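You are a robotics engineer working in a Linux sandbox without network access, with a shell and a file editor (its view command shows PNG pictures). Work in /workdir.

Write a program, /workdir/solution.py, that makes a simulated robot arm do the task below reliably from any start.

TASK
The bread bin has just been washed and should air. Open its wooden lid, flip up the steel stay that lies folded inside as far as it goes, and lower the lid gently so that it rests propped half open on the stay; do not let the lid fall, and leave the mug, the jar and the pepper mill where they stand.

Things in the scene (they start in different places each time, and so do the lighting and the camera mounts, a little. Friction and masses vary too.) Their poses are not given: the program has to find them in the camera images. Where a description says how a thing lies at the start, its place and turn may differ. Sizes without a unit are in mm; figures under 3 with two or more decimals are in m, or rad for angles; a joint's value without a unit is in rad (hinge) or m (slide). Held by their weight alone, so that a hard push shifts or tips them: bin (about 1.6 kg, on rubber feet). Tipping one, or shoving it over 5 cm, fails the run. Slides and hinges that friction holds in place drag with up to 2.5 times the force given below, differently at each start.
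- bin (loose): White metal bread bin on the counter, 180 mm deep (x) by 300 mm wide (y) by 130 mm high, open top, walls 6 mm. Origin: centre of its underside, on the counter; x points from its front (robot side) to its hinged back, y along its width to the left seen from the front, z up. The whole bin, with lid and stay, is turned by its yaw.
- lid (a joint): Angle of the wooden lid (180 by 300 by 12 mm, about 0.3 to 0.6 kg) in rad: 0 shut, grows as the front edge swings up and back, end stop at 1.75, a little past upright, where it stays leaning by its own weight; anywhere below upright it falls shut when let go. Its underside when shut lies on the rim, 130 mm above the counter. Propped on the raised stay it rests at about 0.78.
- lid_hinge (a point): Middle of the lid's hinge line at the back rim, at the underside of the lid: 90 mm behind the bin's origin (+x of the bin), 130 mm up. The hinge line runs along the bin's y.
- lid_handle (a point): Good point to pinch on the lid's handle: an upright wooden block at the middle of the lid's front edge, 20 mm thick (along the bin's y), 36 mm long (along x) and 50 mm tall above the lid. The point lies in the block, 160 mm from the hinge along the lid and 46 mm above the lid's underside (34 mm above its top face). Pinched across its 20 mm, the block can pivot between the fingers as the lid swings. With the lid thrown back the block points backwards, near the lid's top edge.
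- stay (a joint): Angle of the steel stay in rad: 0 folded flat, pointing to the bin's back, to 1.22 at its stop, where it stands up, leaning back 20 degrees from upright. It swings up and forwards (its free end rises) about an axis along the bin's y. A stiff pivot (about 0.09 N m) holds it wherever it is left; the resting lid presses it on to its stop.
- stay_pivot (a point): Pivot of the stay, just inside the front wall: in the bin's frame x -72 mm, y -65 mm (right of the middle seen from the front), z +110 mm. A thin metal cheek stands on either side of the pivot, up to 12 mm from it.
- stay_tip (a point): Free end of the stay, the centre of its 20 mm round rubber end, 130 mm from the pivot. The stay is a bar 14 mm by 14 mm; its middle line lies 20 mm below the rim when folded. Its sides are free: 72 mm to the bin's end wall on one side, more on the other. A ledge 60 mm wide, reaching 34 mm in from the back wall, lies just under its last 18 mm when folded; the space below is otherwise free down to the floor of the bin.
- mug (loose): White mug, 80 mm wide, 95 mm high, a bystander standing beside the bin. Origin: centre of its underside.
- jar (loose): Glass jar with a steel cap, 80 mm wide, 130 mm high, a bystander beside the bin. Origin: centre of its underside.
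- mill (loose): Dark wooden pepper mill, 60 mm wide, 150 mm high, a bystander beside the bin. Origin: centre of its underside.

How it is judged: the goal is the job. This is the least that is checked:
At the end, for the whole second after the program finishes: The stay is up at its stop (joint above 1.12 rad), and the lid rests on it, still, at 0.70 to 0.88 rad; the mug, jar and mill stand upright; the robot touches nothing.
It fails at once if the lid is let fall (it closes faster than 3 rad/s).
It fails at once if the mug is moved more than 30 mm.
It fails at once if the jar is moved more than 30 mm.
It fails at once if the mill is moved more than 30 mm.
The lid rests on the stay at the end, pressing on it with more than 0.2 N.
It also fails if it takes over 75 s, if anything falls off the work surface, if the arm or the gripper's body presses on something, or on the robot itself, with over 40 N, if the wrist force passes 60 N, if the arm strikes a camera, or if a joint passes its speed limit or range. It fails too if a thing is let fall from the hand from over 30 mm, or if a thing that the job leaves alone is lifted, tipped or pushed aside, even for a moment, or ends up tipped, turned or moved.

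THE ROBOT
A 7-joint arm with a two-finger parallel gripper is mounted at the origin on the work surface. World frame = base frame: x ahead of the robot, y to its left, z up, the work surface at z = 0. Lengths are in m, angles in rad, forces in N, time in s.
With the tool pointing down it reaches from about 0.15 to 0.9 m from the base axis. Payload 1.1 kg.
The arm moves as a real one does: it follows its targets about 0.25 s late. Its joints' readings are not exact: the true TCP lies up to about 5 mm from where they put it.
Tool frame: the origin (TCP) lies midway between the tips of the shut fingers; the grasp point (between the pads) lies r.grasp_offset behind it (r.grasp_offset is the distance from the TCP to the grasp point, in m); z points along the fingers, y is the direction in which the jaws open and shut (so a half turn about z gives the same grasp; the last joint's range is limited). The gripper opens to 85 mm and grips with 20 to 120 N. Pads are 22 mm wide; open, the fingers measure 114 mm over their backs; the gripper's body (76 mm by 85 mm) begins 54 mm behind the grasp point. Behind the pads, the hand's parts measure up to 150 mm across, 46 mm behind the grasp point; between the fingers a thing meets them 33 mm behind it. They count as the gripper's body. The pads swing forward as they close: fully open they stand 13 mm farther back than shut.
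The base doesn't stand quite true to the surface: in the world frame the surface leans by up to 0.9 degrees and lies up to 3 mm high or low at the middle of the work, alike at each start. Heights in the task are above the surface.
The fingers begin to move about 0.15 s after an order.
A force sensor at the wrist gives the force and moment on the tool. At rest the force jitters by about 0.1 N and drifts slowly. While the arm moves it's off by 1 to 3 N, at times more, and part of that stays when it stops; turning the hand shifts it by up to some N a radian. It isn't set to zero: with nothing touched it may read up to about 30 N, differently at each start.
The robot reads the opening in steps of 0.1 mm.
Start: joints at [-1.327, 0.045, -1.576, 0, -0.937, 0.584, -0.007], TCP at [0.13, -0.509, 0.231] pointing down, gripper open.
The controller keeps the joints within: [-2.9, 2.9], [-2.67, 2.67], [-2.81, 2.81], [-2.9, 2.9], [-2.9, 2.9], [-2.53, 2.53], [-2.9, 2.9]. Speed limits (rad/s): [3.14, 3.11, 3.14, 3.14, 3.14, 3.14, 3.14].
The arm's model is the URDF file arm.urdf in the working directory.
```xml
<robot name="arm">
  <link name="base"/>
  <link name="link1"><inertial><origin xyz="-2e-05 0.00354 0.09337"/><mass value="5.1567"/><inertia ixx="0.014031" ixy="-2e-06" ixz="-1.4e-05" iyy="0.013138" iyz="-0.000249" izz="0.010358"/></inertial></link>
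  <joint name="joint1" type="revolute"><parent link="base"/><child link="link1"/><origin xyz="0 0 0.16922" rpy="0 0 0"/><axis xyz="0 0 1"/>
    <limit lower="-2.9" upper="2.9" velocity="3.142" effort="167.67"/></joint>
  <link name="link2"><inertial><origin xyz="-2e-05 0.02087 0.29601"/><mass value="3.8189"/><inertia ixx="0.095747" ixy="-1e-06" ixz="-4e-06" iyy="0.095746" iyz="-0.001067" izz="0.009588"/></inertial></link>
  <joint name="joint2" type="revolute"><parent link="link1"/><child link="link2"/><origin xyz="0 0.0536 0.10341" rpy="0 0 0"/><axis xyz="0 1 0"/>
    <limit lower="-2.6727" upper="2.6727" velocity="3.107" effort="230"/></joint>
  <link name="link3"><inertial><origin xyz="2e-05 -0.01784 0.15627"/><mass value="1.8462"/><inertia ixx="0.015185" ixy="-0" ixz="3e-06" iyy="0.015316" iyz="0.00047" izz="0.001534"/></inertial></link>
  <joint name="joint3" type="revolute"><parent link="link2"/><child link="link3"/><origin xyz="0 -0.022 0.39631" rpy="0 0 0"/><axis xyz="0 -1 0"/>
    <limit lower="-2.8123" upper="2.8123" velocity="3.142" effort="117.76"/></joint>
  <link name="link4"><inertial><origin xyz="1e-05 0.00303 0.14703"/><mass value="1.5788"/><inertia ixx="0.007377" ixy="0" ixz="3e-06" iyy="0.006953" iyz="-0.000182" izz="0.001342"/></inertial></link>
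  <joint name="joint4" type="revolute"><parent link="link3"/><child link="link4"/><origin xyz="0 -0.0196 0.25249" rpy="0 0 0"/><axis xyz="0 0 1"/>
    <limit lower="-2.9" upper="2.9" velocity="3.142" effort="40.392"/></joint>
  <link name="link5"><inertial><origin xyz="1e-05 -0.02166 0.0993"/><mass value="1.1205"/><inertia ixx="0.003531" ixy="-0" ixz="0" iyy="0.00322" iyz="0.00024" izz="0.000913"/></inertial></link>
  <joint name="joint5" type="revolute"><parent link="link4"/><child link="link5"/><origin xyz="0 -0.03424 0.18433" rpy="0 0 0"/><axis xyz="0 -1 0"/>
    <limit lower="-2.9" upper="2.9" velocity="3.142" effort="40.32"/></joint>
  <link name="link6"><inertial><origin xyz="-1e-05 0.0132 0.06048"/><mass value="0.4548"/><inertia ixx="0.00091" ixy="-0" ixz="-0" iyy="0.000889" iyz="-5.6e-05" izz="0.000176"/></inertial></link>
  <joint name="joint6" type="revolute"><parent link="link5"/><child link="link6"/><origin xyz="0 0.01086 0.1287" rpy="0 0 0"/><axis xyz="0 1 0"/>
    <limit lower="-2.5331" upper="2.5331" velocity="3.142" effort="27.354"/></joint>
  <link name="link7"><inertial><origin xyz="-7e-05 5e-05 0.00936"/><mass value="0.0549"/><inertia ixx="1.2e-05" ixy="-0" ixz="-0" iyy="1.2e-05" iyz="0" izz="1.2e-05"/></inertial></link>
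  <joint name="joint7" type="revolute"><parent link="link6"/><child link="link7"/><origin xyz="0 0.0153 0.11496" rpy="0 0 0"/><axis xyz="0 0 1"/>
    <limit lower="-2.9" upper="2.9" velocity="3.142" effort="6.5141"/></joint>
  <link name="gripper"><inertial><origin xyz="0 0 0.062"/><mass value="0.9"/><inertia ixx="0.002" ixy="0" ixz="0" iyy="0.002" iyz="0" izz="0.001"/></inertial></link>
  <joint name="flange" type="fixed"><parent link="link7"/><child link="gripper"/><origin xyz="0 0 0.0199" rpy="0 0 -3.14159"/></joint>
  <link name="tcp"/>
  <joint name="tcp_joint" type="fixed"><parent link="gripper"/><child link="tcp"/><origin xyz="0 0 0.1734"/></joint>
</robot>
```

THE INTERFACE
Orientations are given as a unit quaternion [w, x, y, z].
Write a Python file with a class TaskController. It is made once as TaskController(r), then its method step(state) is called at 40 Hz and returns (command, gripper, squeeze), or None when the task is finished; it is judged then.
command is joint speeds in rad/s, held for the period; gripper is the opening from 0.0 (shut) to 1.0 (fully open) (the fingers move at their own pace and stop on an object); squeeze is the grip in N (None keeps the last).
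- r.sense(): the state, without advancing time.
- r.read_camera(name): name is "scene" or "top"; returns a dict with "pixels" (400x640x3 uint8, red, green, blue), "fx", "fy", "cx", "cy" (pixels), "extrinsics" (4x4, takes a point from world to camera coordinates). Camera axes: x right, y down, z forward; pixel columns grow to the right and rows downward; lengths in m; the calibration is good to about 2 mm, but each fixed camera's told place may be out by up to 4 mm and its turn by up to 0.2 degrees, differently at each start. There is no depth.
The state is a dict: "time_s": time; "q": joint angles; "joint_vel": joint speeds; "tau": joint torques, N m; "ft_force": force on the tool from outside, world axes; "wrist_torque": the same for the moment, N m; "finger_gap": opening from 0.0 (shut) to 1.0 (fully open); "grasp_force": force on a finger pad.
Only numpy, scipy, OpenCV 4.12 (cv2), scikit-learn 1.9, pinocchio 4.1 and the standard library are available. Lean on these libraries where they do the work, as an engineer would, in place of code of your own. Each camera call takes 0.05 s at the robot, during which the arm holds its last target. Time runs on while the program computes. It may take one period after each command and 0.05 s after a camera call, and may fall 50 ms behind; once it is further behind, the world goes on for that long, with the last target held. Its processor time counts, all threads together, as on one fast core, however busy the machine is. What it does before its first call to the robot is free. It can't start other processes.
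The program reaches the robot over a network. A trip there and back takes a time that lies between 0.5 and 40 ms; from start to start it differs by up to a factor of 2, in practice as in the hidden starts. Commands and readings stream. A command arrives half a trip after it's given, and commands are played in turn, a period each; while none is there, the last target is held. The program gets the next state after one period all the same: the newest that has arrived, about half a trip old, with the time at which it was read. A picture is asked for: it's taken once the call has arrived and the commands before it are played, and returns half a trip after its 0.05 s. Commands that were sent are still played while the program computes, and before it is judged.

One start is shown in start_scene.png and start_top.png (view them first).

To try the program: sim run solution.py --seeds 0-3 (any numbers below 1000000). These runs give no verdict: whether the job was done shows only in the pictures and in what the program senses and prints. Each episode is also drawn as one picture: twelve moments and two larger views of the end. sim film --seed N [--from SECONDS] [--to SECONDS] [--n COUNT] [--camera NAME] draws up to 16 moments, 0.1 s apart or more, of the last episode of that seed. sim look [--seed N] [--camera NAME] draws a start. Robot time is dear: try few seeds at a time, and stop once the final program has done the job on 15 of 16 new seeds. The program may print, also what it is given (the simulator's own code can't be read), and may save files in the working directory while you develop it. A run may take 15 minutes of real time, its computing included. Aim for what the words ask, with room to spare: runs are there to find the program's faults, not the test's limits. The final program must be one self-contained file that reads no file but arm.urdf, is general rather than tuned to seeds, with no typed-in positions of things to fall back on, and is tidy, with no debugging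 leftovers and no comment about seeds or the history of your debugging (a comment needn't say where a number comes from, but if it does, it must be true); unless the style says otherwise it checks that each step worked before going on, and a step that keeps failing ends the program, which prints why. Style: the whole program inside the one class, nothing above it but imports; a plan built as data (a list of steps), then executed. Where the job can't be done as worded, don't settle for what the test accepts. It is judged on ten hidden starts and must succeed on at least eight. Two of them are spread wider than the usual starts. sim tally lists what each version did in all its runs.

View /workdir/start_scene.png

View /workdir/start_top.png

```bash
cd /workdir; ls -la; cat arm.urdf | head -50; sim --help; sim run --help; sim look --help; sim film --help; nproc
```

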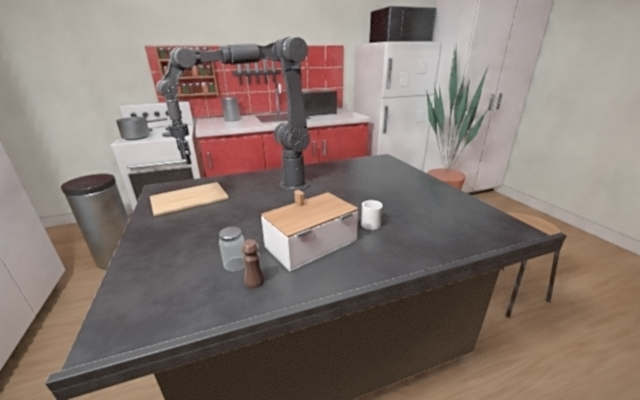

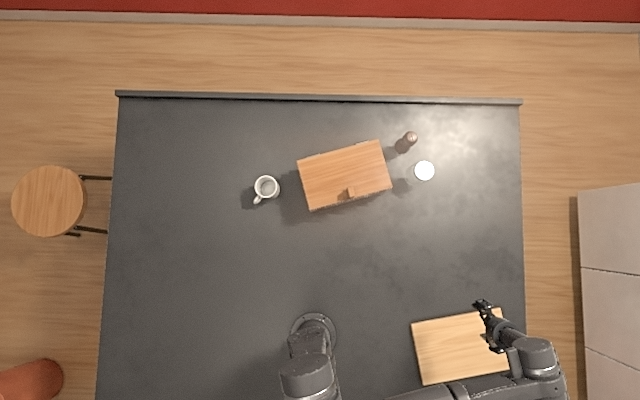

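```text
total 640
drwxr-xr-x  3 agent agent   4096 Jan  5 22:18 .
drwxr-xr-x 23 root  root    4096 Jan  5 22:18 ..
-rw-r--r--  1 agent agent   3468 Jan  1  1970 arm.urdf
drwxr-xr-x  2 agent agent   4096 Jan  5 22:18 pics
-rw-r--r--  1 agent agent 321100 Jan  1  1970 start_scene.png
-rw-r--r--  1 agent agent 311532 Jan  1  1970 start_top.png
<robot name="arm">
  <link name="base"/>
  <link name="link1"><inertial><origin xyz="-2e-05 0.00354 0.09337"/><mass value="5.1567"/><inertia ixx="0.014031" ixy="-2e-06" ixz="-1.4e-05" iyy="0.013138" iyz="-0.000249" izz="0.010358"/></inertial></link>
  <joint name="joint1" type="revolute"><parent link="base"/><child link="link1"/><origin xyz="0 0 0.16922" rpy="0 0 0"/><axis xyz="0 0 1"/>
    <limit lower="-2.9" upper="2.9" velocity="3.142" effort="167.67"/></joint>
  <link name="link2"><inertial><origin xyz="-2e-05 0.02087 0.29601"/><mass value="3.8189"/><inertia ixx="0.095747" ixy="-1e-06" ixz="-4e-06" iyy="0.095746" iyz="-0.001067" izz="0.009588"/></inertial></link>
  <joint name="joint2" type="revolute"><parent link="link1"/><child link="link2"/><origin xyz="0 0.0536 0.10341" rpy="0 0 0"/><axis xyz="0 1 0"/>
    <limit lower="-2.6727" upper="2.6727" velocity="3.107" effort="230"/></joint>
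  <link name="link3"><inertial><origin xyz="2e-05 -0.01784 0.15627"/><mass value="1.8462"/><inertia ixx="0.015185" ixy="-0" ixz="3e-06" iyy="0.015316" iyz="0.00047" izz="0.001534"/></inertial></link>
  <joint name="joint3" type="revolute"><parent link="link2"/><child link="link3"/><origin xyz="0 -0.022 0.39631" rpy="0 0 0"/><axis xyz="0 -1 0"/>
    <limit lower="-2.8123" upper="2.8123" velocity="3.142" effort="117.76"/></joint>
  <link name="link4"><inertial><origin xyz="1e-05 0.00303 0.14703"/><mass value="1.5788"/><inertia ixx="0.007377" ixy="0" ixz="3e-06" iyy="0.006953" iyz="-0.000182" izz="0.001342"/></inertial></link>
  <joint name="joint4" type="revolute"><parent link="link3"/><child link="link4"/><origin xyz="0 -0.0196 0.25249" rpy="0 0 0"/><axis xyz="0 0 1"/>
    <limit lower="-2.9" upper="2.9" velocity="3.142" effort="40.392"/></joint>
  <link name="link5"><inertial><origin xyz="1e-05 -0.02166 0.0993"/><mass value="1.1205"/><inertia ixx="0.003531" ixy="-0" ixz="0" iyy="0.00322" iyz="0.00024" izz="0.000913"/></inertial></link>
  <joint name="joint5" type="revolute"><parent link="link4"/><child link="link5"/><origin xyz="0 -0.03424 0.18433" rpy="0 0 0"/><axis xyz="0 -1 0"/>
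    <limit lower="-2.9" upper="2.9" velocity="3.142" effort="40.32"/></joint>
  <link name="link6"><inertial><origin xyz="-1e-05 0.0132 0.06048"/><mass value="0.4548"/><inertia ixx="0.00091" ixy="-0" ixz="-0" iyy="0.000889" iyz="-5.6e-05" izz="0.000176"/></inertial></link>
  <joint name="joint6" type="revolute"><parent link="link5"/><child link="link6"/><origin xyz="0 0.01086 0.1287" rpy="0 0 0"/><axis xyz="0 1 0"/>
    <limit lower="-2.5331" upper="2.5331" velocity="3.142" effort="27.354"/></joint>
  <link name="link7"><inertial><origin xyz="-7e-05 5e-05 0.00936"/><mass value="0.0549"/><inertia ixx="1.2e-05" ixy="-0" ixz="-0" iyy="1.2e-05" iyz="0" izz="1.2e-05"/></inertial></link>
  <joint name="joint7" type="revolute"><parent link="link6"/><child link="link7"/><origin xyz="0 0.0153 0.11496" rpy="0 0 0"/><axis xyz="0 0 1"/>
    <limit lower="-2.9" upper="2.9" velocity="3.142" effort="6.5141"/></joint>
  <link name="gripper"><inertial><origin xyz="0 0 0.062"/><mass value="0.9"/><inertia ixx="0.002" ixy="0" ixz="0" iyy="0.002" iyz="0" izz="0.001"/></inertial></link>
  <joint name="flange" type="fixed"><parent link="link7"/><child link="gripper"/><origin xyz="0 0 0.0199" rpy="0 0 -3.14159"/></joint>
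  <link name="tcp"/>
  <joint name="tcp_joint" type="fixed"><parent link="gripper"/><child link="tcp"/><origin xyz="0 0 0.1734"/></joint>
</robot>usage: sim [-h] {run,look,film,tally} ...

positional arguments:
  {run,look,film,tally}

options:
  -h, --help            show this help message and exit
usage: sim run [-h] [--seeds SEEDS] [--film] program

positional arguments:
  program

options:
  -h, --help     show this help message and exit
  --seeds SEEDS
  --film
usage: sim look [-h] [--seed SEED] [--camera CAMERA]

options:
  -h, --help       show this help message and exit
  --seed SEED
  --camera CAMERA
usage: sim film [-h] [--seed SEED] [--from START] [--to STOP] [--n N]
                [--camera CAMERA]

options:
  -h, --help       show this help message and exit
  --seed SEED
  --from START
  --to STOP
  --n N
  --camera CAMERA
4
```

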